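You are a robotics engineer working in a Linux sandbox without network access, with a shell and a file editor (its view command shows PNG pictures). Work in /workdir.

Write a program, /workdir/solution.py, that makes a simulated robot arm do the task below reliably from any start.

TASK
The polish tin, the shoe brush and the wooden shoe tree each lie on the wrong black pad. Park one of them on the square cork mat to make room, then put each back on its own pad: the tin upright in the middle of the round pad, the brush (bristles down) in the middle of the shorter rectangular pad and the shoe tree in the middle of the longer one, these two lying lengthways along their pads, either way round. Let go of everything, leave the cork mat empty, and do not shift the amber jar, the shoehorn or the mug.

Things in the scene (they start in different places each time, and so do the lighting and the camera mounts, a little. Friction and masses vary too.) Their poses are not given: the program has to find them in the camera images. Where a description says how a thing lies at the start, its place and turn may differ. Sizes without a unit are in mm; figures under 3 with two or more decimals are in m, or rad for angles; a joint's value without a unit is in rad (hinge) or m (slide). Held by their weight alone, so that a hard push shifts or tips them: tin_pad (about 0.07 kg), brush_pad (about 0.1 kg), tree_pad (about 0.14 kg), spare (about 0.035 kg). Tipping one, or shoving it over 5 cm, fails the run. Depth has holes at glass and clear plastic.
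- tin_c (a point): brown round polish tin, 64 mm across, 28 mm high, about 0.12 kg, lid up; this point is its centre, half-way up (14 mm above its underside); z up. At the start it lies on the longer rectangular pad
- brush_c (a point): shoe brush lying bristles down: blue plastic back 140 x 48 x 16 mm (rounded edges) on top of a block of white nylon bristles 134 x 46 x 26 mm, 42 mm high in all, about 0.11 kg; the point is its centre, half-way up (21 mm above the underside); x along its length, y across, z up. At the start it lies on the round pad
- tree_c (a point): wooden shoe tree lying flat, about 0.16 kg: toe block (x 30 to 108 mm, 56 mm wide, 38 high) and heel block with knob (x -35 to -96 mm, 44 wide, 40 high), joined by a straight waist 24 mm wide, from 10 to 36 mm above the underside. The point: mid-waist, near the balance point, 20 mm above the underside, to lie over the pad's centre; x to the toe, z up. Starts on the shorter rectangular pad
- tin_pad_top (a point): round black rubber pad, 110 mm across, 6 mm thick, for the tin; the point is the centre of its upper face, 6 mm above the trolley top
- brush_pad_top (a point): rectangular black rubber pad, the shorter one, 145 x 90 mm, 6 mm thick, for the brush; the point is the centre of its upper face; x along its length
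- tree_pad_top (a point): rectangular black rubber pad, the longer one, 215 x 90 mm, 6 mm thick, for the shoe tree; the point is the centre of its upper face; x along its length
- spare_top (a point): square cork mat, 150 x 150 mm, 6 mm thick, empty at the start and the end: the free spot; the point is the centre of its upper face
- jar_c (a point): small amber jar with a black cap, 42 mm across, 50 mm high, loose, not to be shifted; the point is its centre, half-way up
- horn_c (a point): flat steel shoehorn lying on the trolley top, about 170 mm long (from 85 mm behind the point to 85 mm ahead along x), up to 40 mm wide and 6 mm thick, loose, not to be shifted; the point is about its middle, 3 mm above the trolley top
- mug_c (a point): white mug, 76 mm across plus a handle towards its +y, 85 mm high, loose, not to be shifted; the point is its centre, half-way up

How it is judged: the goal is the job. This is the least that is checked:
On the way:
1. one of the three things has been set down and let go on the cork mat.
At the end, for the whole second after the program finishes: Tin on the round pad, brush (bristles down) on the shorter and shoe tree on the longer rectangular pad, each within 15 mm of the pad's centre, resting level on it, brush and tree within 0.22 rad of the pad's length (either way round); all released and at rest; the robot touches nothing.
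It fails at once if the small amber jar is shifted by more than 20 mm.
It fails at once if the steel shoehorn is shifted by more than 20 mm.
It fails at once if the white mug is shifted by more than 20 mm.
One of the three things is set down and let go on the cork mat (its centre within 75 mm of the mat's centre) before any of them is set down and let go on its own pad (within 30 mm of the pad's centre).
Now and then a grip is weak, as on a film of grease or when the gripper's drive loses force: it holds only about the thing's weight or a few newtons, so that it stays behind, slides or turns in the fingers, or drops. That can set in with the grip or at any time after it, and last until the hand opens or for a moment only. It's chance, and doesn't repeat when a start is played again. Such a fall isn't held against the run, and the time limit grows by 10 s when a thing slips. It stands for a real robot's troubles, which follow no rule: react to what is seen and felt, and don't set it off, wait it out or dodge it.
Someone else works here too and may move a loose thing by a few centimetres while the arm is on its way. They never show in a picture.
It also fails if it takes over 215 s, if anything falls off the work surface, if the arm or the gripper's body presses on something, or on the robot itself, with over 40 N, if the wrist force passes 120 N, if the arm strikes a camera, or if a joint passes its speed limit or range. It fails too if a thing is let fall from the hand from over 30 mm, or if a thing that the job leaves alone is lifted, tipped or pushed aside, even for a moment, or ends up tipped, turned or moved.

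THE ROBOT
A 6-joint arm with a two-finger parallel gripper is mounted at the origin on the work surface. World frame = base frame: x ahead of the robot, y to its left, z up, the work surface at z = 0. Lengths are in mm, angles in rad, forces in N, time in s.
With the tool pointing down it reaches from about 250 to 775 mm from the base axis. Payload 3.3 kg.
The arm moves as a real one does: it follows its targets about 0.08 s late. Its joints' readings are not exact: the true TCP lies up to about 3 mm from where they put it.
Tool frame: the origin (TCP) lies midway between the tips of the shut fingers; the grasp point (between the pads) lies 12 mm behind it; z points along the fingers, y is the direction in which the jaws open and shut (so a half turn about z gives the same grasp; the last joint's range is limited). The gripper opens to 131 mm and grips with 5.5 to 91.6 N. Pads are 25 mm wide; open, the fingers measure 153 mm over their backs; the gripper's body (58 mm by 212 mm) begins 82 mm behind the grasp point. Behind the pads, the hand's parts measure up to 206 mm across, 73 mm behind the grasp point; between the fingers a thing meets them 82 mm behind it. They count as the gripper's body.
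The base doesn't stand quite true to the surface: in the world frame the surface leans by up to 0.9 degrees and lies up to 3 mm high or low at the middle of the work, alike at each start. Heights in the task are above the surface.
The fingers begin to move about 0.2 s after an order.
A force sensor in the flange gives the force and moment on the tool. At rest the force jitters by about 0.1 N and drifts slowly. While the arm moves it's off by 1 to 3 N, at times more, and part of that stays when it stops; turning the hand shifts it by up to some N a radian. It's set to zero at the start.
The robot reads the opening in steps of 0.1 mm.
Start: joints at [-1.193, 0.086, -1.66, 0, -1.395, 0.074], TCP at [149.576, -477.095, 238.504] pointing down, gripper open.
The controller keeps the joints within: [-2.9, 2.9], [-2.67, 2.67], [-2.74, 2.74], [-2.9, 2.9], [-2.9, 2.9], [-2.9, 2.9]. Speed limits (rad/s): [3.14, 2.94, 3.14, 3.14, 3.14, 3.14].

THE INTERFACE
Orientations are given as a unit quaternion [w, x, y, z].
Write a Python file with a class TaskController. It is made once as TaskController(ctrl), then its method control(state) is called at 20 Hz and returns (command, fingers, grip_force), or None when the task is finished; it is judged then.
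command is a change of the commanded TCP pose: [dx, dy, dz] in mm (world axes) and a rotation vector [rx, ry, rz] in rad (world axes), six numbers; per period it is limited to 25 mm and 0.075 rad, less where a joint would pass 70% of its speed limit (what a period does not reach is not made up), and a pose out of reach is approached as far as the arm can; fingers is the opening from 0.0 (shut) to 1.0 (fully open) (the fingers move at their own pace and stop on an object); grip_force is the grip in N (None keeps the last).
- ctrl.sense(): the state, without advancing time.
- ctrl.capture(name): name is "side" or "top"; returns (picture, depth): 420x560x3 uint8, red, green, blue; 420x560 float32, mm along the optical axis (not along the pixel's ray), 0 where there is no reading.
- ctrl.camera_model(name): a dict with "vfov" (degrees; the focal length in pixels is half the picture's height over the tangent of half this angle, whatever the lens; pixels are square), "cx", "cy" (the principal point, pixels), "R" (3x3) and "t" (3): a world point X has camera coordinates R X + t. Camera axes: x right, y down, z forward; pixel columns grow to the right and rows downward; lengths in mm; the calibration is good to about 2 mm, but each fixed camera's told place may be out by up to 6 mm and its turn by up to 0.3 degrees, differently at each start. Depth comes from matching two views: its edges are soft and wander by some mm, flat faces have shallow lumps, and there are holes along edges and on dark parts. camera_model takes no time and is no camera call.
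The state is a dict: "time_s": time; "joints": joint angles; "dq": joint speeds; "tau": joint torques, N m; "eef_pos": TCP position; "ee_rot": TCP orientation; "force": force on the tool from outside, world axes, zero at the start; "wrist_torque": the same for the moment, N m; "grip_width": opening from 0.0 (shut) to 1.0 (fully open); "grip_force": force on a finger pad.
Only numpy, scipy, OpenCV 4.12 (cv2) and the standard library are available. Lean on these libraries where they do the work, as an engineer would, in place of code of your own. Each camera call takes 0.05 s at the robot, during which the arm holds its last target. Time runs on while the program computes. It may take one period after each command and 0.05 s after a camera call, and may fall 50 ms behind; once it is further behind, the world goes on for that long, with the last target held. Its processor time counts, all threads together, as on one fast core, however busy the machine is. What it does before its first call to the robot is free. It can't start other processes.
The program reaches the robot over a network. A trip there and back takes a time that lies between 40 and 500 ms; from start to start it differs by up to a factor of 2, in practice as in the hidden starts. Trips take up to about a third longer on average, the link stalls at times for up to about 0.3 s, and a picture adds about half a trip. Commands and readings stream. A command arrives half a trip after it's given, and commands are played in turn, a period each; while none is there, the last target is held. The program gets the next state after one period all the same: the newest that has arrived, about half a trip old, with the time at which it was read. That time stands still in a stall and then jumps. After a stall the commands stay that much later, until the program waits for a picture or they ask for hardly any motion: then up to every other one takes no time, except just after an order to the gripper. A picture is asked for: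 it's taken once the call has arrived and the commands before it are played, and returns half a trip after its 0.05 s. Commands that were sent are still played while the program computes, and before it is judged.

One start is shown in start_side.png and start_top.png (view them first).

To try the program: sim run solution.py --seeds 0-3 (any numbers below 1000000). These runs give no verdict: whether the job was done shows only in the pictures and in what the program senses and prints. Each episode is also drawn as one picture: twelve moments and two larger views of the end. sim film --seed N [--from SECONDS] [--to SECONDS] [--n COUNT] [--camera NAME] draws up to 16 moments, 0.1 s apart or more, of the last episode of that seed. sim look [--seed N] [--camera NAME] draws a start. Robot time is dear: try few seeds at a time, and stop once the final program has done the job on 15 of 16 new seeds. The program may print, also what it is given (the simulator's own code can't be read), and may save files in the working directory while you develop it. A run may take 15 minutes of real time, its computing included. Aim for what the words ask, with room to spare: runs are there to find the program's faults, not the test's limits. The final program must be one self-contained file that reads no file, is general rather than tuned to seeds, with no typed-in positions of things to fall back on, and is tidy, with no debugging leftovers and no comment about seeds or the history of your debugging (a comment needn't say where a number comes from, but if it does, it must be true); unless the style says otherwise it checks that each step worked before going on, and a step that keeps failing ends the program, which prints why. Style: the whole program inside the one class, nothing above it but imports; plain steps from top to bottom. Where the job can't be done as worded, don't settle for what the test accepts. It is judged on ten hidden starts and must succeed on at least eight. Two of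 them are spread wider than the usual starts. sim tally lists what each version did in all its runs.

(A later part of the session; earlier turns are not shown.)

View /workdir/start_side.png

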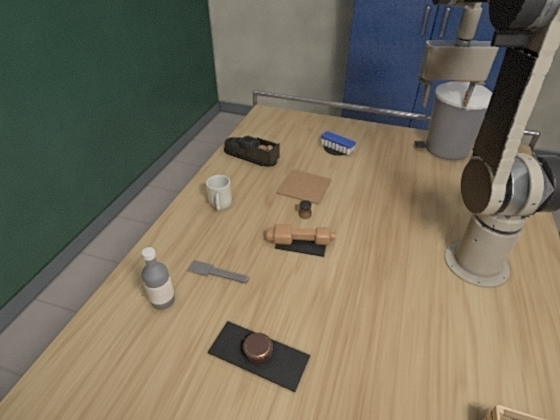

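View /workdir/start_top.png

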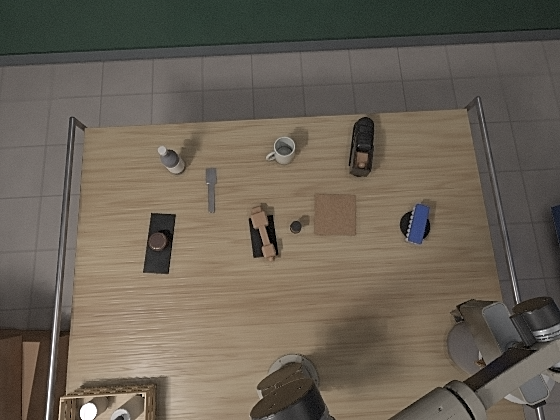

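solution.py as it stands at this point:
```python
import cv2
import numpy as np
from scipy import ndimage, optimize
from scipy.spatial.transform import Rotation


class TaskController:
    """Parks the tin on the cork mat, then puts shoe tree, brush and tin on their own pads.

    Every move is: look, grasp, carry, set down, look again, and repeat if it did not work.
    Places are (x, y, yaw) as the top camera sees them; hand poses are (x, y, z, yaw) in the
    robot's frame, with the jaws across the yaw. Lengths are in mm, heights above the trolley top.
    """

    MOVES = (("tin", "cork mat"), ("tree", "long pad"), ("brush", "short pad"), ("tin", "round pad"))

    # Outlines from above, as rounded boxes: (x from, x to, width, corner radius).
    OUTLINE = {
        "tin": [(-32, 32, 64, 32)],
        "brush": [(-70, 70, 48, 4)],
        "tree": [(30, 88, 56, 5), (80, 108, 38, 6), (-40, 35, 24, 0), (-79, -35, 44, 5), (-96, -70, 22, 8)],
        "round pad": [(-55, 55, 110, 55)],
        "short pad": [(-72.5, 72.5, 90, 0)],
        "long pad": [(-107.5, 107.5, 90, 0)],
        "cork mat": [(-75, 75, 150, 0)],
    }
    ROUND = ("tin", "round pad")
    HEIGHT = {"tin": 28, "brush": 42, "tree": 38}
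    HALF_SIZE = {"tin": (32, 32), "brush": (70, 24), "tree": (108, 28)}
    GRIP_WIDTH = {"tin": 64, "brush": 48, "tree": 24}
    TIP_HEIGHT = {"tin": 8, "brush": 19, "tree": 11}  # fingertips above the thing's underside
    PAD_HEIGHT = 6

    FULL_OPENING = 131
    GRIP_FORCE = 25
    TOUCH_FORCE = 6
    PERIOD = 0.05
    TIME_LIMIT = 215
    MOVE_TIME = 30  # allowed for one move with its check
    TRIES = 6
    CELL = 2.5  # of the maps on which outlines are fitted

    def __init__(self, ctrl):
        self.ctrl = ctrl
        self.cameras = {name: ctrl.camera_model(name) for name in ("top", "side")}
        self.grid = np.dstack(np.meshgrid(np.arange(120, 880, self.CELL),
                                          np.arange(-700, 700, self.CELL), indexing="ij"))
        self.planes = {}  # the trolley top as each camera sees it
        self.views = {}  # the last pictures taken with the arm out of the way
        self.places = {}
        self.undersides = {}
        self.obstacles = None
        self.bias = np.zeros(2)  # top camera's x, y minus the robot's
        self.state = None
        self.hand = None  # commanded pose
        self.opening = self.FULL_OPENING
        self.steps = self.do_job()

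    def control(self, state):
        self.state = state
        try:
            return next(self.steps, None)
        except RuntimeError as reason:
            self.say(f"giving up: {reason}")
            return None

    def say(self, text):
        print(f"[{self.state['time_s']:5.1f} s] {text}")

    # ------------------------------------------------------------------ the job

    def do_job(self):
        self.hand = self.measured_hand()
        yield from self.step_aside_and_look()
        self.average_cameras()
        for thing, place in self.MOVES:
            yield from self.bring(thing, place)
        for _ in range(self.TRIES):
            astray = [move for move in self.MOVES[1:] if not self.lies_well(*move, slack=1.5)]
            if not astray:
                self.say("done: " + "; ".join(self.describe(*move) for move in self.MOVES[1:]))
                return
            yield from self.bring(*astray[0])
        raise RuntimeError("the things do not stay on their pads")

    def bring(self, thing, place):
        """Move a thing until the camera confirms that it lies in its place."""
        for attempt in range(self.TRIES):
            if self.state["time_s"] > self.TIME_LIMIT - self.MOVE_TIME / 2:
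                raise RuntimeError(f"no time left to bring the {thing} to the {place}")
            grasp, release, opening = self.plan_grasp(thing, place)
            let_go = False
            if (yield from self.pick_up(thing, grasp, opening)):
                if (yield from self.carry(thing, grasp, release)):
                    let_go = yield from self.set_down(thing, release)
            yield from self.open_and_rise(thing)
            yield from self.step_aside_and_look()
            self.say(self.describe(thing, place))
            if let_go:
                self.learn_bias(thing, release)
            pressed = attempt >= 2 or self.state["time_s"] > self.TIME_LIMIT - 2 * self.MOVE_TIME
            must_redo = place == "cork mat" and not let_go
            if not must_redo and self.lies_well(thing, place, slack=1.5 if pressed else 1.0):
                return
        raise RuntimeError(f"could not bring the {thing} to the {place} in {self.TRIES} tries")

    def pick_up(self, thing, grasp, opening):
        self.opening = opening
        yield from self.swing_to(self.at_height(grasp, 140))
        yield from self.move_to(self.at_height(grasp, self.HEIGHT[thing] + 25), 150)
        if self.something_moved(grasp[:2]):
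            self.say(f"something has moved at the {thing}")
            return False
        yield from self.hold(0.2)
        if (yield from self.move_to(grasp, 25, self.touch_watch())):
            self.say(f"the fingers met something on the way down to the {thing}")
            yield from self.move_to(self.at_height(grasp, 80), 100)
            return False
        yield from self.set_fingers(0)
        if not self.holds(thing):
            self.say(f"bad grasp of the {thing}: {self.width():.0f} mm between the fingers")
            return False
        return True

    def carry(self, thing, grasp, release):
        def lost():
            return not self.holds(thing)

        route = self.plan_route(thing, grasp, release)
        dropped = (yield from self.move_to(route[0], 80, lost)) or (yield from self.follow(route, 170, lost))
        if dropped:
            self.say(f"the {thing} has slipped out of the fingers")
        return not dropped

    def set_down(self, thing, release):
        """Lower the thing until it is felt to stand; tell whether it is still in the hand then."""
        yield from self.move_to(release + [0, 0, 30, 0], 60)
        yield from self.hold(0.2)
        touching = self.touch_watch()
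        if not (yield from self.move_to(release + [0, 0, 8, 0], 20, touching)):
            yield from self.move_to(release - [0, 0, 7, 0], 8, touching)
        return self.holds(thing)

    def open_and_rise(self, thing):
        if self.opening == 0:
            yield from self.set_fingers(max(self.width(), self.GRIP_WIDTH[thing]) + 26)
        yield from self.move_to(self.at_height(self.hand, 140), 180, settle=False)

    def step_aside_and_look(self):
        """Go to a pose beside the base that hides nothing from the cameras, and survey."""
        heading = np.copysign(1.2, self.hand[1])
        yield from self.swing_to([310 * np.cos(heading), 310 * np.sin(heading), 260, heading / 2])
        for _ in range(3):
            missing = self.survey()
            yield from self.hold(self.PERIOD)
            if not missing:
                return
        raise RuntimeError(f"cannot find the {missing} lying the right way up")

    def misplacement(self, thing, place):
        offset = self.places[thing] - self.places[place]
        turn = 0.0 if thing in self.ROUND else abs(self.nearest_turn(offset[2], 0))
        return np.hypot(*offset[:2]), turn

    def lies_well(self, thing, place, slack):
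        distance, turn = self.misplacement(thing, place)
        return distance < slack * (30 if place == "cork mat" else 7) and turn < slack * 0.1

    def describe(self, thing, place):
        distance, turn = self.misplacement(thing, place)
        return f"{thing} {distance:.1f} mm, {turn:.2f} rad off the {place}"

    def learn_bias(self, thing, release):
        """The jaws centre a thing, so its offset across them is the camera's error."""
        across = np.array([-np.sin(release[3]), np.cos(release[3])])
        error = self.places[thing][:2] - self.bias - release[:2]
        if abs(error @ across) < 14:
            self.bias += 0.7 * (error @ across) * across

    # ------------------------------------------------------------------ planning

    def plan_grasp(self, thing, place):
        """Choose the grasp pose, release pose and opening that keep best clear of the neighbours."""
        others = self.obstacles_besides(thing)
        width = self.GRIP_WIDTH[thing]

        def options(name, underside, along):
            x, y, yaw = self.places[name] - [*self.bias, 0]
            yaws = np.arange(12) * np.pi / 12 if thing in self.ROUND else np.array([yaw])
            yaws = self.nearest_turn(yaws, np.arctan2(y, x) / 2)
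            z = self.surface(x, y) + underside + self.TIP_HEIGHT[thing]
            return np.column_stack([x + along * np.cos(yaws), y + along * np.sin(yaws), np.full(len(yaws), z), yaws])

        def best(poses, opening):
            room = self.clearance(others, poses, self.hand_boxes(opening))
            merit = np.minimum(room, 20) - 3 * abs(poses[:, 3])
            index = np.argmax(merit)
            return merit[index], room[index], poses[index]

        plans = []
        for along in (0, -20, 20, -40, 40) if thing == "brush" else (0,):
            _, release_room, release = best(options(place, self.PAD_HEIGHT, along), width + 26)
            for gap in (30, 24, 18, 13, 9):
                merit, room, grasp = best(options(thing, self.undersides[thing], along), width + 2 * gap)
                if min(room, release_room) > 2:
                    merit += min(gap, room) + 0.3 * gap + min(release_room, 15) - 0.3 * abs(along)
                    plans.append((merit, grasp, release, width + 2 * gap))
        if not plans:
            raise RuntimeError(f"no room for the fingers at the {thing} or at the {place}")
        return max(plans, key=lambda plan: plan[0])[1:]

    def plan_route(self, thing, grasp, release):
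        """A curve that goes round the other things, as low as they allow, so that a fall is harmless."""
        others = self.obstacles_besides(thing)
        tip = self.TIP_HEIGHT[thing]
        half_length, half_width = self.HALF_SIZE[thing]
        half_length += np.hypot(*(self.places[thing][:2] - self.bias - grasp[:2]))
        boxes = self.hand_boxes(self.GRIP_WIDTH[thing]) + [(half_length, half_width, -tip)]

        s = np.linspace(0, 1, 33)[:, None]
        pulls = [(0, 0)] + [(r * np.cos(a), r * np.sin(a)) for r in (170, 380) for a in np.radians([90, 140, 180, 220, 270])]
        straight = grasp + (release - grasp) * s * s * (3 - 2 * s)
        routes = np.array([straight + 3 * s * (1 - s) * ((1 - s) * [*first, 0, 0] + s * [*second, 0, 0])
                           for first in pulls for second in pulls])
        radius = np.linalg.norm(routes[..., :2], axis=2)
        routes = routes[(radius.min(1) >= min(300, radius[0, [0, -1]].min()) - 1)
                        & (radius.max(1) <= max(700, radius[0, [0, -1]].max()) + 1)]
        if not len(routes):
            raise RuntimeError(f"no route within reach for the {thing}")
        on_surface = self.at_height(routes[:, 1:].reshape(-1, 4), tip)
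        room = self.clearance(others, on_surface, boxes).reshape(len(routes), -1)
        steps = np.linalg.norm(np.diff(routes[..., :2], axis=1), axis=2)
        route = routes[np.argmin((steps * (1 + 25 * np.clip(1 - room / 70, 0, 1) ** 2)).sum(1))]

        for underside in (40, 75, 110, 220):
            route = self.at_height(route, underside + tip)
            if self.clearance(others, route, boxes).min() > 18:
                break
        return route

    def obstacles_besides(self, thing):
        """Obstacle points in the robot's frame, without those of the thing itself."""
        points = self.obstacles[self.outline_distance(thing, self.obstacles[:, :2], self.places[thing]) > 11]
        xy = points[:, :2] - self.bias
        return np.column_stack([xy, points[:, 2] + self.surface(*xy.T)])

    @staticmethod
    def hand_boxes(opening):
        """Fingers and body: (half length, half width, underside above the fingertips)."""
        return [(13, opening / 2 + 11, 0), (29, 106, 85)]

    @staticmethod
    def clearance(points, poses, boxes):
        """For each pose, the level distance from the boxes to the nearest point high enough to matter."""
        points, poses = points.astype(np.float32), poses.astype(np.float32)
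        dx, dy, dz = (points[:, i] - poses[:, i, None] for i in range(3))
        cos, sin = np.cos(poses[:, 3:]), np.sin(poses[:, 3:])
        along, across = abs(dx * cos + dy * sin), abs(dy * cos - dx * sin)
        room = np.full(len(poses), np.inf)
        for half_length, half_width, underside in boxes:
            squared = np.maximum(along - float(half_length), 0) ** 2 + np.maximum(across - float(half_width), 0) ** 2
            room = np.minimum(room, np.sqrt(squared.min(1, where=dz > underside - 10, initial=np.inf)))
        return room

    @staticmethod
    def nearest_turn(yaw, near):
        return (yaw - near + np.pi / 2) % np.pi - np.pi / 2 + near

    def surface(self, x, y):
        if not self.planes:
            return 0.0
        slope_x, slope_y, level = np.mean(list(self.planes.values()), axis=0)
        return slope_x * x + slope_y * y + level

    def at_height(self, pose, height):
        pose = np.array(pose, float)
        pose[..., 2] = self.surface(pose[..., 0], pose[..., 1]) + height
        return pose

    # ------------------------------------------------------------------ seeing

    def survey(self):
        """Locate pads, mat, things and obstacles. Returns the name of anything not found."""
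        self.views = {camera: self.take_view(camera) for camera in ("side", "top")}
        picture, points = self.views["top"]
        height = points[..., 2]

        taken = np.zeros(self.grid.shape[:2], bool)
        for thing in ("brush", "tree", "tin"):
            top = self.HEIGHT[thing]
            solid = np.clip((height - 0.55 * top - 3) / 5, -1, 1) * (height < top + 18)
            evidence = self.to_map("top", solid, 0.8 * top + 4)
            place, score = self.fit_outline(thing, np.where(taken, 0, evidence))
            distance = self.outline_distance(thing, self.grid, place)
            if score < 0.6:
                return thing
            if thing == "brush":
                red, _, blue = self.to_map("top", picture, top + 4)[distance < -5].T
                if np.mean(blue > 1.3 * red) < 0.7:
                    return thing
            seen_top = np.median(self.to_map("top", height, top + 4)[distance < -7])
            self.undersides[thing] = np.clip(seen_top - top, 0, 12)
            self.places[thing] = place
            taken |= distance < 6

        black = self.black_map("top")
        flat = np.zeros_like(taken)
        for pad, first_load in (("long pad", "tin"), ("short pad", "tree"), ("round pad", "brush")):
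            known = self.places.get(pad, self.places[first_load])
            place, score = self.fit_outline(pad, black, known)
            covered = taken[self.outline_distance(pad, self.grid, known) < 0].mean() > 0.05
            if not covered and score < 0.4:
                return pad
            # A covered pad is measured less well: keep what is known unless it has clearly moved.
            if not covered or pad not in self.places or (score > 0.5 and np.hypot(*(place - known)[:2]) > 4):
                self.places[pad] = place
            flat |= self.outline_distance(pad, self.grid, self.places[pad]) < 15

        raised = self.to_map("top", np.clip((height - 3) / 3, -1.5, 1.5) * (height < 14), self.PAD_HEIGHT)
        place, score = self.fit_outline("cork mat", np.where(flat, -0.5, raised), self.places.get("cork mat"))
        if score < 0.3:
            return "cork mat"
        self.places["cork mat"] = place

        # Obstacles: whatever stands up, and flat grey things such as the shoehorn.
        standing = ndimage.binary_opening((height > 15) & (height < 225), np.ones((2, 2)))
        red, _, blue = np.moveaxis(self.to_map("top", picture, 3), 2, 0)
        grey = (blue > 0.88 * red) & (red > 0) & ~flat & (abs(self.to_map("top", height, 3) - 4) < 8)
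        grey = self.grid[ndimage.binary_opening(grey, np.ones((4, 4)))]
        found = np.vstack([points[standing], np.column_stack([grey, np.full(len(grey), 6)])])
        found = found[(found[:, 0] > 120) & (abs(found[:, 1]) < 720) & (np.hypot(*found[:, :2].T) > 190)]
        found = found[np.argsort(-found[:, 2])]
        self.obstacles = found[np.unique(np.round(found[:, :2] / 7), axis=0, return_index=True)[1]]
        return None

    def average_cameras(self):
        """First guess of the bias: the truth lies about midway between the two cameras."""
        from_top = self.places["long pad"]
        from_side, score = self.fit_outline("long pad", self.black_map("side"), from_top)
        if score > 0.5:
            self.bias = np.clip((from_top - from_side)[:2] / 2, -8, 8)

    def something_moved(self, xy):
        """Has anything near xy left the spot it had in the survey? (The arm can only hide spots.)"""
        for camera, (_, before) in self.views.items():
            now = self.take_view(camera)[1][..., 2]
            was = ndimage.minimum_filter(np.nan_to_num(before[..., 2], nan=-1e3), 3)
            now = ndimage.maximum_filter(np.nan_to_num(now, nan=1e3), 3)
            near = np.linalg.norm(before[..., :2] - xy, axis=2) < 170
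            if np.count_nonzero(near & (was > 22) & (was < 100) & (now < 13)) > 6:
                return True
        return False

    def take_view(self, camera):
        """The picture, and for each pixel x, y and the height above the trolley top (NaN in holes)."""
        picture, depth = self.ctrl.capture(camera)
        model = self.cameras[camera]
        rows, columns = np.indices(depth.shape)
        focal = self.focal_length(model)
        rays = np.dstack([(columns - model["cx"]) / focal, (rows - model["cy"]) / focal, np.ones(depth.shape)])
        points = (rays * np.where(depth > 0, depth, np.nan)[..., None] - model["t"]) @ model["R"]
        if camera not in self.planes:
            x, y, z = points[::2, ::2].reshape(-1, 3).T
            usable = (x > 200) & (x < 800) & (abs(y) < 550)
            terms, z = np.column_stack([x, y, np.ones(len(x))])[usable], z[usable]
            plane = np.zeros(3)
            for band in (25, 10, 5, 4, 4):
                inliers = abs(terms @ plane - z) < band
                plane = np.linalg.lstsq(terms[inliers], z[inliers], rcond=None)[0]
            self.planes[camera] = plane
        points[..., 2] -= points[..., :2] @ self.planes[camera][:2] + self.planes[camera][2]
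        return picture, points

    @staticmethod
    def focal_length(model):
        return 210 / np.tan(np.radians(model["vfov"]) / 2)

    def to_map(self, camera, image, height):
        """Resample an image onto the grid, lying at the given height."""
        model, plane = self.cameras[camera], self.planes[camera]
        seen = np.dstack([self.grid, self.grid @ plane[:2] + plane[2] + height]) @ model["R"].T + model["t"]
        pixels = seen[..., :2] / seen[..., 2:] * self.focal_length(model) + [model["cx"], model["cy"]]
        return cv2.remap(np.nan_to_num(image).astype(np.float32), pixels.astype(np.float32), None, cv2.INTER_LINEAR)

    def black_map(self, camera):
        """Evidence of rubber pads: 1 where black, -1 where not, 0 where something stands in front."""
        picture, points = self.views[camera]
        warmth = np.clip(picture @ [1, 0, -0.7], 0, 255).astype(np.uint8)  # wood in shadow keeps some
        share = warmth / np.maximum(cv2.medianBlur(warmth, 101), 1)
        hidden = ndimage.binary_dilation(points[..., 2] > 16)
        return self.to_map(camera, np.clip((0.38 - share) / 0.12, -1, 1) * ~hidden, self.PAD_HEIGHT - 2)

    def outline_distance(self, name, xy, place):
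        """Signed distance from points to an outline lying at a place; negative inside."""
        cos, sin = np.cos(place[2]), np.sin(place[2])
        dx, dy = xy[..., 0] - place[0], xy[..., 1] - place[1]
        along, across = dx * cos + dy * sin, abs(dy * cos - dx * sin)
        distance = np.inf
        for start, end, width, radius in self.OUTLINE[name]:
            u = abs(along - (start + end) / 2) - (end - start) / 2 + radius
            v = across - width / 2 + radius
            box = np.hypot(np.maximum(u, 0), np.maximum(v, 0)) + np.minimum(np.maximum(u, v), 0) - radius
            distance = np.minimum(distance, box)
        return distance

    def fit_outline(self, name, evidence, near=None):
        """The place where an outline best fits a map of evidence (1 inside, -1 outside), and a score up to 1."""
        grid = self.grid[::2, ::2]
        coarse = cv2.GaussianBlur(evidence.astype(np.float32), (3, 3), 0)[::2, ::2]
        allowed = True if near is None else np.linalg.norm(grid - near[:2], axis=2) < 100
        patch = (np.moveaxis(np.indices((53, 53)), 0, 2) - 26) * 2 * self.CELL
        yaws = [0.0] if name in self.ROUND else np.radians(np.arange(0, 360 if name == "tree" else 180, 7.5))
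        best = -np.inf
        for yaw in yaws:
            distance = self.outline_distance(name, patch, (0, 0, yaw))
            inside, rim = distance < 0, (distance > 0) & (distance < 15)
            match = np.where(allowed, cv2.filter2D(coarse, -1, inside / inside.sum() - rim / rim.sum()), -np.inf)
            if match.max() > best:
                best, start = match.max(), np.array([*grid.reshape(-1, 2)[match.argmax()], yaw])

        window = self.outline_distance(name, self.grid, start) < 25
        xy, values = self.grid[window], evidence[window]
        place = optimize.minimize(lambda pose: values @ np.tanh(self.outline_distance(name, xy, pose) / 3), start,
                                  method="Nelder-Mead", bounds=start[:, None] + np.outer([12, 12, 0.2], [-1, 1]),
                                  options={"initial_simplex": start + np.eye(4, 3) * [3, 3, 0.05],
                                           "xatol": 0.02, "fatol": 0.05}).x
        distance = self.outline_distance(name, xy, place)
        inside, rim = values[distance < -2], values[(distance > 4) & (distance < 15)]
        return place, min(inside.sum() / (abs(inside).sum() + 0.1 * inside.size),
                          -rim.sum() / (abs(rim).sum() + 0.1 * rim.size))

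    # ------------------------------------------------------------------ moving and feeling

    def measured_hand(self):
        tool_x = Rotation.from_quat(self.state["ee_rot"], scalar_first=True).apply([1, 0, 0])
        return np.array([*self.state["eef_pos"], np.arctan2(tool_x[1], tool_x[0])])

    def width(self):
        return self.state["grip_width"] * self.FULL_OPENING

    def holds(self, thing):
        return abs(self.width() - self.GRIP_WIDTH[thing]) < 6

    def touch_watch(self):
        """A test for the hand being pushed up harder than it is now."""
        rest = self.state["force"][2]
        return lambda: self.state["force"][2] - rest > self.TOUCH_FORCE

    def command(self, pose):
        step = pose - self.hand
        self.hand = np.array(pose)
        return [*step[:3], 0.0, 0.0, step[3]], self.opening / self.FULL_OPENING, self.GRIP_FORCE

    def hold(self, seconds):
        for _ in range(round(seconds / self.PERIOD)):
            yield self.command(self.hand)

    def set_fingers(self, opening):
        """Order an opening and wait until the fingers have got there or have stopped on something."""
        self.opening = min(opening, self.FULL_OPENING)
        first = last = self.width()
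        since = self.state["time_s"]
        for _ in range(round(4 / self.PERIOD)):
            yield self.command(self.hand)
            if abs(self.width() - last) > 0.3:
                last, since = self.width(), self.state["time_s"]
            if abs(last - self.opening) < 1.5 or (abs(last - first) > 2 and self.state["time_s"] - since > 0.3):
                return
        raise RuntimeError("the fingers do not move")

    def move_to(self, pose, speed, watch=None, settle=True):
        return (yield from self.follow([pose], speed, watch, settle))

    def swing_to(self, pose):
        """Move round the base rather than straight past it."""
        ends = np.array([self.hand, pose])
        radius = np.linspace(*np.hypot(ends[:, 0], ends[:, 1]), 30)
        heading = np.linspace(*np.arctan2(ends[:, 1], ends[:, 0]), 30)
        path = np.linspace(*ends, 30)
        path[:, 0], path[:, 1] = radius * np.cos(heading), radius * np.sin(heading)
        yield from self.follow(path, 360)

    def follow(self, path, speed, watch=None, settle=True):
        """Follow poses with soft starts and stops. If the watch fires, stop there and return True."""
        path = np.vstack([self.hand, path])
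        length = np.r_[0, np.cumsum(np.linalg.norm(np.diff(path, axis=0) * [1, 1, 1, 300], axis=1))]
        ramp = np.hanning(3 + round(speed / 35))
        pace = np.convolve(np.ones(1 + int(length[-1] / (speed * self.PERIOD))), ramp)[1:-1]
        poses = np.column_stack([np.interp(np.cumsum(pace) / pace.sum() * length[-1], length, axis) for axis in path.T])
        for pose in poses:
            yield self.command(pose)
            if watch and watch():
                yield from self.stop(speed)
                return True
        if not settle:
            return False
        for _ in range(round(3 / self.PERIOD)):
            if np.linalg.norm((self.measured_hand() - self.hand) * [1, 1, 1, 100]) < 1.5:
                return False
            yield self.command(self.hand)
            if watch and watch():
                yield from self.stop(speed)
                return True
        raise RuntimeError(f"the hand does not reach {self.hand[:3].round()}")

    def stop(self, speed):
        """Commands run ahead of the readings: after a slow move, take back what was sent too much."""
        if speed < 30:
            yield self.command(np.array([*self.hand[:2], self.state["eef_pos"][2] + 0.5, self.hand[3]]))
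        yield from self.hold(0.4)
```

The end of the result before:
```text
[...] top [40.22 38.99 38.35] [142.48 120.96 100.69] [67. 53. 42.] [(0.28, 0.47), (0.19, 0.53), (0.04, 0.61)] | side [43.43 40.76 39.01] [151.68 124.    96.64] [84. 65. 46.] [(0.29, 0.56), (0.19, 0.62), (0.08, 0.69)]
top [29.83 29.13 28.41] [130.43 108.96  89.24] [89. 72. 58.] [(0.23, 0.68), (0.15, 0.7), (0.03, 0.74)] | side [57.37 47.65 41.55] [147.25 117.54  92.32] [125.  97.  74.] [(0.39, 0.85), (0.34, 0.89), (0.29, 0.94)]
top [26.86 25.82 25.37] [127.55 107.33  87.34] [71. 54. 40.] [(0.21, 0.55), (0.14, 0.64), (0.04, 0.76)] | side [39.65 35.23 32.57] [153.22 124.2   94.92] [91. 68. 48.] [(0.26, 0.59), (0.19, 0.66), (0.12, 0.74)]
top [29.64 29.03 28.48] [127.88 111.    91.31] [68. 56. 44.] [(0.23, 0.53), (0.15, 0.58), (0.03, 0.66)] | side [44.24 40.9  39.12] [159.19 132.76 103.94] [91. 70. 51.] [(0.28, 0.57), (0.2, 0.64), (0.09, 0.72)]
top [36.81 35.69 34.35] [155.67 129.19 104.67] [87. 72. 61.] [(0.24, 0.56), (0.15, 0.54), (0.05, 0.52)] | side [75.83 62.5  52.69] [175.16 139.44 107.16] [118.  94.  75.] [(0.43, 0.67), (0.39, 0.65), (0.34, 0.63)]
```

```bash
cd /workdir; python3 - <<'E'
s=open('solution.py').read()
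def R(a,b):
    global s
    assert s.count(a)==1,a
    s=s.replace(a,b)
a=s.index('    def black_map'); b=s.index('    def outline_distance')
s=s[:a]+'''    def warmth_map(self, camera):
        """How brown each spot is: about 1 on wood, half of that in shadow, less on rubber; NaN if hidden."""
        picture, points = self.views[camera]
        warmth = np.clip(picture @ [1, 0, -0.7], 0, 255).astype(np.uint8)
        share = self.to_map(camera, warmth / np.maximum(cv2.medianBlur(warmth, 101), 1), self.PAD_HEIGHT - 2)
        hidden = self.to_map(camera, ndimage.binary_dilation(points[..., 2] > 16), self.PAD_HEIGHT - 2)
        return np.where(hidden > 0.5, np.nan, share)

    def fit_pad(self, pad, warmth, near):
        """Fit a black pad, allowing for the sheen on its rubber."""
        around = np.linalg.norm(self.grid - near[:2], axis=2) < 70
        limit = np.clip(np.percentile(np.nan_to_num(warmth[around], nan=1), 8) + 0.22, 0.42, 0.7)
        return self.fit_outline(pad, np.nan_to_num(np.clip((limit - warmth) / 0.1, -1, 1)), near)

'''+s[b:]
R('black = self.black_map("top")','warmth = self.warmth_map("top")')
R('self.fit_outline(pad, black, known)','self.fit_pad(pad, warmth, known)')
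R('self.fit_outline("long pad", self.black_map("side"), from_top)','self.fit_pad("long pad", self.warmth_map("side"), from_top)')
open('solution.py','w').write(s)
E
OMP_NUM_THREADS=1 python3 off.py | grep data/
cat > devtail.py <<'E'


import pickle
_Base = TaskController
class TaskController(_Base):
    def __init__(s, ctrl):
        super().__init__(ctrl); s.log=[]; s.pics=[]; s.key=int(abs(s.cameras['top']['t'][0])*1000)%100000; print('key',s.key)
    def control(s, st):
        r=super().control(st)
        g=s.steps; names=[]
        while g is not None and hasattr(g,'gi_code'): names.append(g.gi_code.co_name); g=g.gi_yieldfrom
        s.log.append((dict(st),s.hand.copy(),s.opening,'/'.join(names[2:])))
        if r is None or len(s.log)%400==0: pickle.dump((s.log,s.pics,s.cameras),open(f'/workdir/data/r{s.key}.pk','wb'))
        return r
    def take_view(s,c):
        v=super().take_view(c); s.pics.append((s.state['time_s'],c,v[0],v[1].astype('f2'))); return v
    def survey(s):
        old=dict(s.places); r=super().survey()
        print('      survey',r,'bias',s.bias.round(1),{k:(s.places[k]-old[k]).round(1).tolist() for k in old if np.hypot(*(s.places[k]-old[k])[:2])>2.5}); return r
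    def set_down(s,t,rel):
        r=yield from super().set_down(t,rel); print('      down dz',round(s.hand[2]-rel[2],1),'w',round(s.width(),1)); return r
E
cat solution.py devtail.py > dev.py; time sim run dev.py --seeds 0-1
```

```text
data/g12477.pk None 1.43 [0.91 0.9  0.91 0.88 0.8  0.74 0.85 0.88] [-1.6  -4.21] [5.79 5.06 7.37] 1706
data/g13864.pk None 1.57 [0.91 0.89 0.9  0.88 0.81 0.76 0.78 0.87] [ 0.1  -5.46] [5.39 5.68 6.63] 1160
data/g17024.pk None 1.42 [0.9  0.9  0.9  0.88 0.8  0.71 0.83 0.87] [ 0.81 -4.37] [5.72 5.39 7.72] 1272
data/g17895.pk None 1.33 [0.91 0.89 0.89 0.88 0.81 0.72 0.83 0.86] [ 3.15 -0.93] [6.14 5.36 6.27] 1262
data/g23250.pk None 1.41 [0.9  0.89 0.91 0.88 0.81 0.75 0.7  0.88] [3.87 0.21] [5.55 5.91 5.71] 1312
data/g25842.pk None 1.43 [0.91 0.89 0.89 0.88 0.81 0.75 0.8  0.87] [-3.4  -1.79] [5.37 4.77 7.29] 1190
data/g32195.pk None 1.34 [0.9  0.9  0.89 0.88 0.81 0.74 0.79 0.88] [-1.19 -4.6 ] [5.6  6.74 7.23] 1208
data/g37742.pk None 1.28 [0.9  0.9  0.91 0.88 0.79 0.75 0.86 0.88] [ 2.92 -2.05] [6.78 4.94 6.6 ] 1218
data/g41806.pk None 1.43 [0.91 0.89 0.91 0.88 0.79 0.75 0.83 0.86] [-1.55  3.39] [5.6  4.87 5.1 ] 1688
data/g51590.pk None 1.29 [0.9  0.9  0.89 0.88 0.8  0.75 0.82 0.88] [-0.81 -1.27] [5.36 5.16 7.13] 1264
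data/g52397.pk None 1.3 [0.9  0.89 0.9  0.88 0.8  0.76 0.84 0.85] [ 1.7  -0.29] [6.18 5.72 6.52] 1703
data/g62393.pk None 1.28 [0.91 0.88 0.89 0.88 0.81 0.77 0.86 0.84] [-1.19 -4.53] [5.47 5.54 4.93] 1284
data/g65459.pk None 1.25 [0.9  0.88 0.88 0.88 0.8  0.77 0.86 0.86] [-0.54 -2.5 ] [6.16 4.53 7.69] 1266
data/g6810.pk None 1.3 [0.91 0.9  0.9  0.88 0.8  0.73 0.84 0.88] [-5.96 -1.62] [5.71 3.76 6.66] 1169
seed 0: ran (102.92 s, 1.57 s of it while the program computed)
  peaks (forces smoothed over 0.04 s; joint_speed as a share of its limit): {'wrist_N': 38.36, 'joint_speed': 0.3}
  printed:
    key 17895
          survey None bias [0. 0.] {}
          down dz 0.2 w 62.4
          survey None bias [ 3.2 -0.9] {'tin': [51.3, 657.5, -0.0]}
    [ 26.3 s] tin 6.9 mm, 0.00 rad off the cork mat
          down dz -0.6 w 23.9
          survey None bias [3.2 3.2] {'tree': [-167.6, -359.3, 0.2]}
    [ 49.5 s] tree 2.0 mm, 0.02 rad off the long pad
          down dz -0.5 w 47.8
          survey None bias [3.6 1.9] {'brush': [180.7, 630.0, -2.9]}
    [ 75.6 s] brush 1.5 mm, 0.01 rad off the short pad
          down dz 2.4 w 62.4
          survey None bias [3.6 2.6] {'tin': [-67.2, -924.1, 0.0]}
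    [101.4 s] tin 2.7 mm, 0.00 rad off the round pad
    [101.4 s] done: tree 2.3 mm, 0.02 rad off the long pad; brush 1.6 mm, 0.00 rad off the short pad; tin 2.7 mm, 0.00 rad off the round pad
seed 1: ran (98.72 s, 1.64 s of it while the program computed)
  peaks (forces smoothed over 0.04 s; joint_speed as a share of its limit): {'wrist_N': 39.4, 'joint_speed': 0.31}
  printed:
    key 41806
          survey None bias [0. 0.] {}
          down dz 4.2 w 62.4
          survey None bias [-1.4  3.4] {'tin': [3.6, 492.7, 0.0]}
    [ 26.7 s] tin 8.6 mm, 0.00 rad off the cork mat
          down dz -0.9 w 23.9
          survey None bias [-1.4  9.5] {'tree': [128.4, 226.5, -5.8]}
    [ 49.8 s] tree 1.8 mm, 0.01 rad off the long pad
          down dz 7.2 w 47.8
          survey None bias [-1.6 10.2] {'brush': [-233.1, -502.9, 0.0]}
    [ 73.5 s] brush 3.7 mm, 0.00 rad off the short pad
          down dz 1.2 w 62.4
          survey None bias [-2.   9.2] {'tin': [109.2, -220.4, -0.0]}
    [ 97.1 s] tin 3.8 mm, 0.00 rad off the round pad
    [ 97.1 s] done: tree 1.1 mm, 0.01 rad off the long pad; brush 3.2 mm, 0.02 rad off the short pad; tin 3.8 mm, 0.00 rad off the round pad
seed 0 drawn, picture: /workdir/pics/film_16_0.png
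seed 1 drawn, picture: /workdir/pics/film_16_1.png
2 run

real	2m21.391s
user	0m0.058s
sys	0m0.004s
```

View /workdir/pics/film_16_1.png

```bash
cd /workdir; cat > pl.py <<'E'
import pickle,sys,numpy as np
np.set_printoptions(precision=1,suppress=True,linewidth=200)
log,pics,_=pickle.load(open(f'data/r{sys.argv[1]}.pk','rb'))
a,b=float(sys.argv[2]),float(sys.argv[3]); st=int(sys.argv[4]) if len(sys.argv)>4 else 0
last=None
for i,(s,h,o,n) in enumerate(log):
    if a<=s['time_s']<=b and (n!=last or (st and i%st==0)):
        print(f"{s['time_s']:6.2f}",n[:34].ljust(34),s['eef_pos'],round(h[2],1),'F',s['force'],'M',(s['wrist_torque']*1000).round(),'w',round(s['grip_width']*131,1),'g',round(s['grip_force'],1))
    last=n
E
python3 pl.py 41806 0 30; python3 pl.py 41806 58 70 3
```

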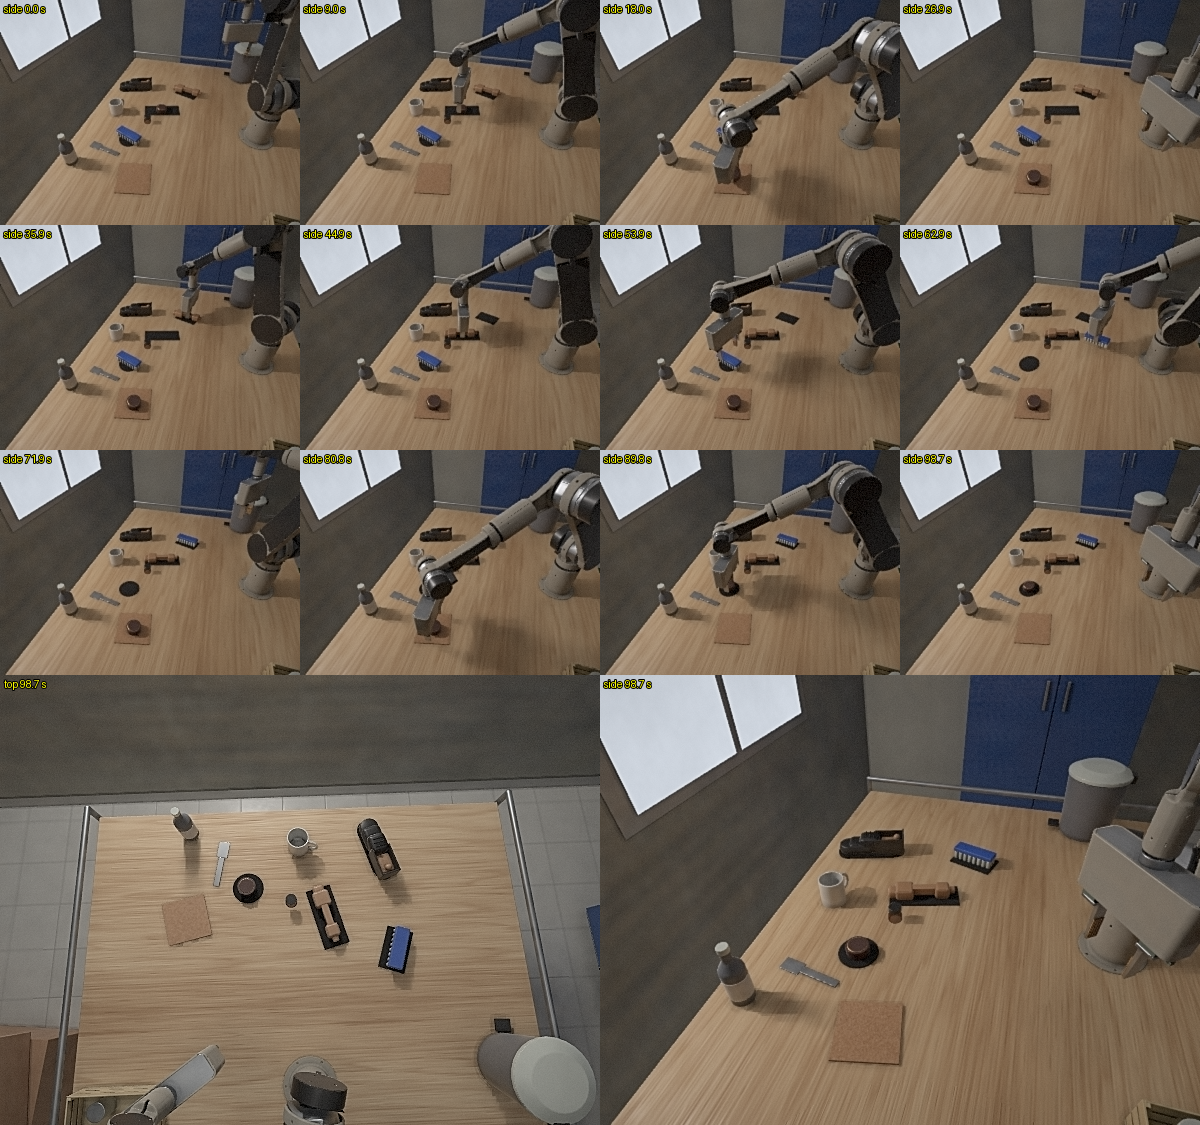

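```text
  0.00 swing_to/follow                    [ 149.5 -476.9  238.1] 238.1 F [0. 0. 0.] M [10.  7.  4.] w 131.0 g 0.0
  1.60 hold                               [ 112.5 -289.8  261.1] 260.0 F [ 1.3  1.8 -0.2] M [14. -5. 30.] w 131.0 g 0.0
  3.01 pick_up/swing_to/follow            [ 112.4 -289.1  260.3] 259.9 F [1.2 1.8 0. ] M [13. -5. 23.] w 131.0 g 0.0
  5.65 pick_up/move_to/follow             [534.3 -71.2 139. ] 139.2 F [ 0.8  3.6 -0.3] M [23.  6. 77.] w 123.9 g 0.0
  7.35 pick_up/hold                       [534.4 -71.6  51.7] 52.8 F [1.  3.5 0.1] M [14. -8. 74.] w 123.9 g 0.0
  8.58 pick_up/move_to/follow             [535.1 -71.7  53. ] 52.2 F [1.1 3.9 0.1] M [ 31. -14.  61.] w 123.9 g 0.0
 10.64 pick_up/set_fingers                [535.2 -71.8  14.2] 13.5 F [ 1.4  3.4 -0.3] M [19.  7. 65.] w 123.9 g 0.0
 11.88 carry/move_to/follow               [535.  -71.8  13.6] 14.5 F [1.4 4.2 0.9] M [119.  11.  55.] w 62.4 g 25.0
 12.79 carry/follow                       [535.7 -71.8  46.9] 47.8 F [ 0.7  3.4 -0.1] M [18. 21. 65.] w 62.4 g 25.0
 16.60 set_down/set_down/move_to/follow   [539.8 412.4  46.5] 46.6 F [ 2.1  4.7 -1.2] M [ 118. -105.   63.] w 62.4 g 25.0
 17.70 set_down/set_down/hold             [540.1 412.8  44.4] 43.1 F [ 1.3  4.2 -1.2] M [14. 13. 56.] w 62.4 g 25.0
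 17.89 set_down/set_down/move_to/follow   [540.  412.7  43.7] 42.6 F [ 1.2  4.1 -0.5] M [15. 12. 69.] w 62.4 g 25.0
 20.49 set_down/set_down/move_to/follow/s [540.3 412.3  16.8] 17.3 F [0.2 3.2 7.5] M [-258.  242.   66.] w 62.4 g 25.0
 20.54 set_down/set_down/move_to/follow/s [540.3 412.3  16.8] 17.3 F [0.  3.2 7.5] M [-257.  253.   42.] w 62.4 g 25.0
 20.95 open_and_rise/set_fingers          [540.3 412.3  16.7] 17.3 F [-6.  -0.9 25.1] M [-1128.  1492.    46.] w 62.4 g 25.0
 21.76 open_and_rise/move_to/follow       [540.2 412.3  16.4] 17.8 F [1.1 3.7 0.1] M [ 4. 11. 58.] w 89.5 g 0.0
 22.70 step_aside_and_look/swing_to/follo [540.2 412.3  89. ] 139.1 F [ 0.8  2.2 -0.3] M [ 4. 18. 75.] w 90.0 g 0.0
 25.28 step_aside_and_look/hold           [112.9 289.  261.2] 260.0 F [0.8 5.5 0.2] M [19.  0. 72.] w 90.0 g 0.0
 26.71 pick_up/swing_to/follow            [112.4 288.7 260.5] 260.0 F [0.2 5.3 0. ] M [22. 16. 91.] w 90.0 g 0.0
 58.04 pick_up/set_fingers                [646.5 189.3  22.1] 22.2 F [1.5 3.3 0.6] M [12. -8. 64.] w 108.0 g 0.0
 58.24 pick_up/set_fingers                [646.5 189.3  22.1] 22.2 F [1.5 3.1 0.5] M [14.  5. 54.] w 86.4 g 0.0
 58.39 pick_up/set_fingers                [646.5 189.3  22.1] 22.2 F [1.4 3.2 0.6] M [ 2. -7. 52.] w 52.0 g 0.0
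 58.52 pick_up/set_fingers                [646.5 189.3  22.1] 22.2 F [1.6 3.  0.8] M [  9. -25.  55.] w 48.1 g 24.7
 58.68 pick_up/set_fingers                [646.5 189.3  22.1] 22.2 F [1.7 2.8 0.7] M [ 31. -18.  55.] w 48.1 g 24.7
 58.74 carry/move_to/follow               [646.5 189.3  22.1] 23.1 F [1.5 2.8 0.5] M [ 24. -12.  72.] w 48.1 g 24.7
 58.84 carry/move_to/follow               [646.5 189.3  22.1] 30.0 F [1.7 2.9 0.5] M [  4. -20.  73.] w 48.1 g 24.7
 58.99 carry/move_to/follow               [646.5 189.3  22.1] 41.7 F [1.6 2.7 0.8] M [ 21. -24.  61.] w 48.1 g 24.7
 59.13 carry/move_to/follow               [646.5 189.3  22.1] 53.3 F [1.7 2.9 0.7] M [  8. -11.  61.] w 48.1 g 24.7
 59.27 carry/move_to/follow               [646.  189.1  24.2] 57.2 F [ 1.3  3.8 -1.6] M [ 24. -16.  46.] w 48.1 g 24.7
 59.44 carry/move_to/follow               [645.9 189.1  40. ] 57.2 F [ 1.2  2.  -1.1] M [15.  2. 53.] w 48.1 g 24.7
 59.58 carry/move_to/follow               [647.  189.5  50.5] 57.2 F [ 1.8  3.4 -1.4] M [17. -3. 59.] w 48.1 g 24.7
 59.67 carry/follow                       [646.9 189.5  56.7] 57.2 F [ 1.4  3.6 -0.4] M [ 2. 31. 48.] w 48.1 g 24.7
 59.73 carry/follow                       [647.4 189.6  58.5] 57.3 F [ 1.2  2.8 -0.1] M [15.  1. 49.] w 48.1 g 24.7
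 59.88 carry/follow                       [647.3 189.6  58.6] 57.4 F [ 0.9  2.8 -1.3] M [ 85.  36. 392.] w 47.8 g 26.5
 60.03 carry/follow                       [647.2 189.6  58.7] 57.7 F [ 1.   2.4 -1.1] M [ 3. 21. 43.] w 47.8 g 25.0
 60.18 carry/follow                       [646.  189.7  58.5] 57.9 F [ 2.5  2.  -0.9] M [ -36. -106.   38.] w 47.8 g 25.0
 60.34 carry/follow                       [629.  198.   57.1] 58.2 F [ 3.4  2.6 -1.5] M [ 30. -62.  55.] w 47.8 g 25.0
 60.48 carry/follow                       [608.2 205.1  58.1] 58.5 F [ 2.   1.3 -1.1] M [ 23. -43.  54.] w 47.8 g 25.0
 60.64 carry/follow                       [583.1 207.4  58.4] 58.7 F [ 1.7  3.2 -0.3] M [37.  2. 52.] w 47.8 g 25.0
 60.80 carry/follow                       [556.4 204.1  58.9] 59.0 F [0.6 2.3 0. ] M [37. -6. 36.] w 47.8 g 25.0
 60.94 carry/follow                       [533.4 197.7  59.3] 59.2 F [ 1.7  3.9 -1.1] M [36. -1. 44.] w 47.8 g 25.0
 61.07 carry/follow                       [513.8 190.   59.5] 59.5 F [-0.2  3.6 -1. ] M [44.  3. 52.] w 47.8 g 25.0
 61.24 carry/follow                       [487.1 178.   59.9] 59.7 F [ 0.7  2.3 -0.9] M [ 9.  0. 57.] w 47.8 g 25.0
 61.40 carry/follow                       [464.1 165.1  60.2] 59.9 F [ 0.1  3.1 -1.3] M [ 7. -1. 44.] w 47.8 g 25.0
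 61.54 carry/follow                       [444.9 151.   60.4] 60.1 F [ 1.   2.4 -1.2] M [21.  0. 59.] w 47.8 g 25.0
 61.68 carry/follow                       [426.6 135.6  60.6] 60.3 F [ 1.7  1.9 -1.7] M [28.  6. 59.] w 47.8 g 25.0
 61.85 carry/follow                       [406.4 116.2  60.9] 60.5 F [ 1.6  2.8 -0.1] M [ 9.  1. 55.] w 47.8 g 25.0
 61.99 carry/follow                       [390.4  98.5  61.2] 60.7 F [ 1.8  2.7 -0.2] M [15.  2. 39.] w 47.8 g 25.0
 62.15 carry/follow                       [374.   77.9  61.4] 60.8 F [ 1.6  3.6 -1.3] M [28. 10. 51.] w 47.8 g 25.0
 62.28 carry/follow                       [361.9  59.8  61.6] 61.0 F [ 0.7  3.3 -0.4] M [22. 20. 48.] w 47.8 g 25.0
 62.43 carry/follow                       [349.9  38.5  61.8] 61.1 F [ 1.4  3.6 -2.6] M [20. 10. 49.] w 47.8 g 25.0
 62.54 carry/follow                       [341.2  22.4  62. ] 61.2 F [ 1.2  3.8 -0.7] M [-1. 18. 42.] w 47.8 g 25.0
 62.75 carry/follow                       [327.2  -9.9  62.2] 61.3 F [ 0.9  3.  -1.9] M [ 9. 22. 52.] w 47.8 g 25.0
 62.88 carry/follow                       [320.5 -29.9  62.4] 61.3 F [ 1.1  2.6 -1.4] M [ 9. 24. 57.] w 47.8 g 25.0
 63.03 carry/follow                       [314.1 -56.   62.5] 61.3 F [ 0.2  2.8 -0.8] M [14. 33. 47.] w 47.8 g 25.0
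 63.20 carry/follow                       [307.8 -83.6  62.2] 61.3 F [ 2.3  2.6 -0.5] M [ 5. 48. 61.] w 47.8 g 25.0
 63.34 carry/follow                       [ 304.9 -107.    62.2] 61.2 F [ 0.5  2.8 -0.4] M [18. 28. 40.] w 47.8 g 25.0
 63.50 carry/follow                       [ 306.  -133.2   62.3] 61.2 F [ 0.6  2.8 -0.4] M [ 8. 14. 62.] w 47.8 g 25.0
 63.62 carry/follow                       [ 309.5 -153.9   62.4] 61.1 F [0.1 3.  0.3] M [ 1. 11. 53.] w 47.8 g 25.0
 63.79 carry/follow                       [ 317.  -180.7   62.4] 60.9 F [ 1.5  3.5 -0.5] M [ 7. 15. 63.] w 47.8 g 25.0
 63.92 carry/follow                       [ 324.7 -200.2   62.5] 60.8 F [ 1.9  2.5 -0.6] M [ 0. 25. 40.] w 47.8 g 25.0
 64.08 carry/follow                       [ 337.7 -225.1   62.5] 60.6 F [ 0.9  3.2 -0.3] M [-4. 25. 59.] w 47.8 g 25.0
 64.24 carry/follow                       [ 353.4 -248.    62.5] 60.5 F [ 1.2  3.2 -0.7] M [17. 16. 52.] w 47.8 g 25.0
 64.39 carry/follow                       [ 369.9 -268.3   62.5] 60.4 F [-0.3  4.3  0.1] M [14. 10. 37.] w 47.8 g 25.0
 64.53 carry/follow                       [ 386.1 -285.8   62.5] 60.4 F [ 1.   3.  -1.8] M [-4. 19. 55.] w 47.8 g 25.0
 64.70 carry/follow                       [ 404.6 -303.    62.3] 60.4 F [ 2.   3.  -0.6] M [-32. -49.  51.] w 47.8 g 25.0
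 64.83 carry/follow                       [ 411.7 -309.6   61.7] 60.4 F [2.4 2.8 0.2] M [-61. -82.  49.] w 47.8 g 25.0
 64.90 set_down/set_down/move_to/follow   [ 411.4 -309.9   61.3] 59.9 F [ 1.   3.  -1.1] M [38. 29. 53.] w 47.8 g 25.0
 64.97 set_down/set_down/move_to/follow   [ 411.1 -310.    61.3] 56.9 F [ 1.5  3.2 -0.6] M [ 4.  4. 43.] w 47.8 g 25.0
 65.14 set_down/set_down/move_to/follow   [ 410.8 -310.3   61.3] 56.4 F [ 1.4  3.1 -0.9] M [ 9. -5. 64.] w 47.8 g 25.0
 65.30 set_down/set_down/move_to/follow   [ 410.6 -310.4   61. ] 56.4 F [ 1.5  3.4 -0.2] M [ 4.  2. 52.] w 47.8 g 25.0
 65.43 set_down/set_down/move_to/follow   [ 409.9 -310.1   58.3] 56.4 F [ 1.3  3.  -0.8] M [28. 24. 49.] w 47.8 g 25.0
 65.47 set_down/set_down/hold             [ 410.2 -310.3   57.5] 56.4 F [ 1.1  3.1 -1.4] M [ 12. -25.  61.] w 47.8 g 25.0
 65.59 set_down/set_down/hold             [ 410.7 -310.7   57. ] 56.4 F [ 1.2  3.2 -0.6] M [  8. -16.  49.] w 47.8 g 25.0
 65.69 set_down/set_down/move_to/follow   [ 410.9 -310.9   57. ] 56.0 F [ 1.2  3.4 -0.8] M [15. -3. 53.] w 47.8 g 25.0
 65.74 set_down/set_down/move_to/follow   [ 411. -311.   57.] 55.0 F [ 1.3  3.  -0.5] M [19.  9. 52.] w 47.8 g 25.0
 65.90 set_down/set_down/move_to/follow   [ 411.2 -311.1   57. ] 52.1 F [ 1.1  2.7 -0.8] M [15. -1. 49.] w 47.8 g 25.0
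 66.05 set_down/set_down/move_to/follow   [ 411.3 -311.2   57. ] 49.3 F [ 0.9  2.4 -0.7] M [22.  3. 43.] w 47.8 g 25.0
 66.20 set_down/set_down/move_to/follow   [ 412.3 -311.9   56.7] 46.4 F [ 1.2  2.8 -0.6] M [ -2. -13.  61.] w 47.8 g 25.0
 66.33 set_down/set_down/move_to/follow   [ 412.  -311.7   54. ] 43.5 F [ 1.4  2.9 -0.1] M [ 9. -5. 45.] w 47.8 g 25.0
 66.47 set_down/set_down/move_to/follow   [ 411.2 -311.2   50.2] 40.7 F [ 1.5  2.6 -0.7] M [17. 11. 45.] w 47.8 g 25.0
 66.62 set_down/set_down/move_to/follow   [ 411.1 -311.1   47.1] 37.8 F [ 1.1  3.  -0.6] M [18. -8. 48.] w 47.8 g 25.0
 66.80 set_down/set_down/move_to/follow   [ 411. -311.   44.] 34.9 F [ 0.7  2.9 -0.6] M [ 15. -10.  59.] w 47.8 g 25.0
 66.94 set_down/set_down/move_to/follow   [ 411.  -311.    41.3] 34.4 F [ 1.5  2.3 -0.8] M [11. -1. 36.] w 47.8 g 25.0
 67.08 set_down/set_down/move_to/follow   [ 411.  -311.    38.5] 34.4 F [1.4 2.6 0.1] M [19. -9. 47.] w 47.8 g 25.0
 67.19 set_down/set_down/move_to/follow   [ 411.  -311.    36.5] 34.4 F [ 1.8  3.  -0.7] M [  5. -13.  65.] w 47.8 g 25.0
 67.39 set_down/set_down/move_to/follow   [ 410.8 -310.8   34.5] 33.3 F [ 1.3  2.3 -0.5] M [17. -3. 50.] w 47.8 g 25.0
 67.51 set_down/set_down/move_to/follow   [ 410.8 -310.9   34.5] 32.1 F [ 1.2  2.5 -0.5] M [11. 11. 53.] w 47.8 g 25.0
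 67.69 set_down/set_down/move_to/follow   [ 410.8 -310.8   34.5] 30.9 F [ 1.2  2.4 -0.6] M [16.  6. 46.] w 47.8 g 25.0
 67.82 set_down/set_down/move_to/follow   [ 411.3 -311.2   34.5] 29.7 F [ 1.4  2.8 -0.7] M [19.  1. 50.] w 47.8 g 25.0
 68.00 set_down/set_down/move_to/follow/s [ 411.2 -311.2   33.1] 33.6 F [-2.   3.   7.5] M [-100.  373.   -9.] w 47.8 g 25.0
 68.03 set_down/set_down/move_to/follow/s [ 411.1 -311.1   32.9] 33.6 F [-2.5  3.5  7.8] M [-74. 524.  -3.] w 47.8 g 25.0
 68.14 set_down/set_down/move_to/follow/s [ 410.8 -311.    32.2] 33.6 F [-3.8  3.5  8.4] M [-41. 828. -11.] w 47.8 g 25.0
 68.29 set_down/set_down/move_to/follow/s [ 410.4 -310.8   31.2] 33.6 F [-6.   6.7 24.1] M [ 580. 1314.   51.] w 47.8 g 25.0
 68.44 open_and_rise/set_fingers          [ 410.4 -310.8   31.3] 33.6 F [-4.1  4.6  8.4] M [157. 890.  30.] w 47.8 g 25.0
 68.60 open_and_rise/set_fingers          [ 410.5 -310.9   31.3] 33.6 F [-2.1  4.1  6. ] M [ 94. 543.  21.] w 47.8 g 25.0
 68.73 open_and_rise/set_fingers          [ 410.5 -310.9   31.3] 33.6 F [-2.6  4.   5.7] M [111. 563.  25.] w 47.8 g 25.0
 68.89 open_and_rise/set_fingers          [ 410.5 -310.9   31.3] 33.6 F [-2.4  4.   6. ] M [ 85. 552.  22.] w 47.8 g 25.0
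 69.04 open_and_rise/set_fingers          [ 410.5 -310.9   31.3] 33.6 F [1.6 3.  0.4] M [41. -2. 54.] w 54.2 g 0.0
 69.19 open_and_rise/move_to/follow       [ 410.3 -310.7   31.3] 34.1 F [1.2 2.9 0.2] M [22.  9. 48.] w 72.7 g 0.0
 69.35 open_and_rise/move_to/follow       [ 410.  -310.6   32.3] 47.6 F [1.  2.4 0.7] M [ 8. -1. 48.] w 74.0 g 0.0
 69.47 open_and_rise/move_to/follow       [ 410.1 -310.6   32.9] 74.0 F [1.3 2.6 0.3] M [  6. -15.  49.] w 74.0 g 0.0
 69.64 open_and_rise/move_to/follow       [ 409.9 -310.4   33.6] 101.0 F [ 1.3  2.3 -0.7] M [ 9. -4. 45.] w 74.0 g 0.0
 69.80 open_and_rise/move_to/follow       [ 409.5 -310.2   44. ] 127.5 F [ 0.9  3.3 -1.8] M [ 9. -3. 54.] w 74.0 g 0.0
 69.95 open_and_rise/move_to/follow       [ 410.5 -310.8   70.6] 141.0 F [2.4 3.7 1.3] M [11. -4. 55.] w 74.0 g 0.0
```

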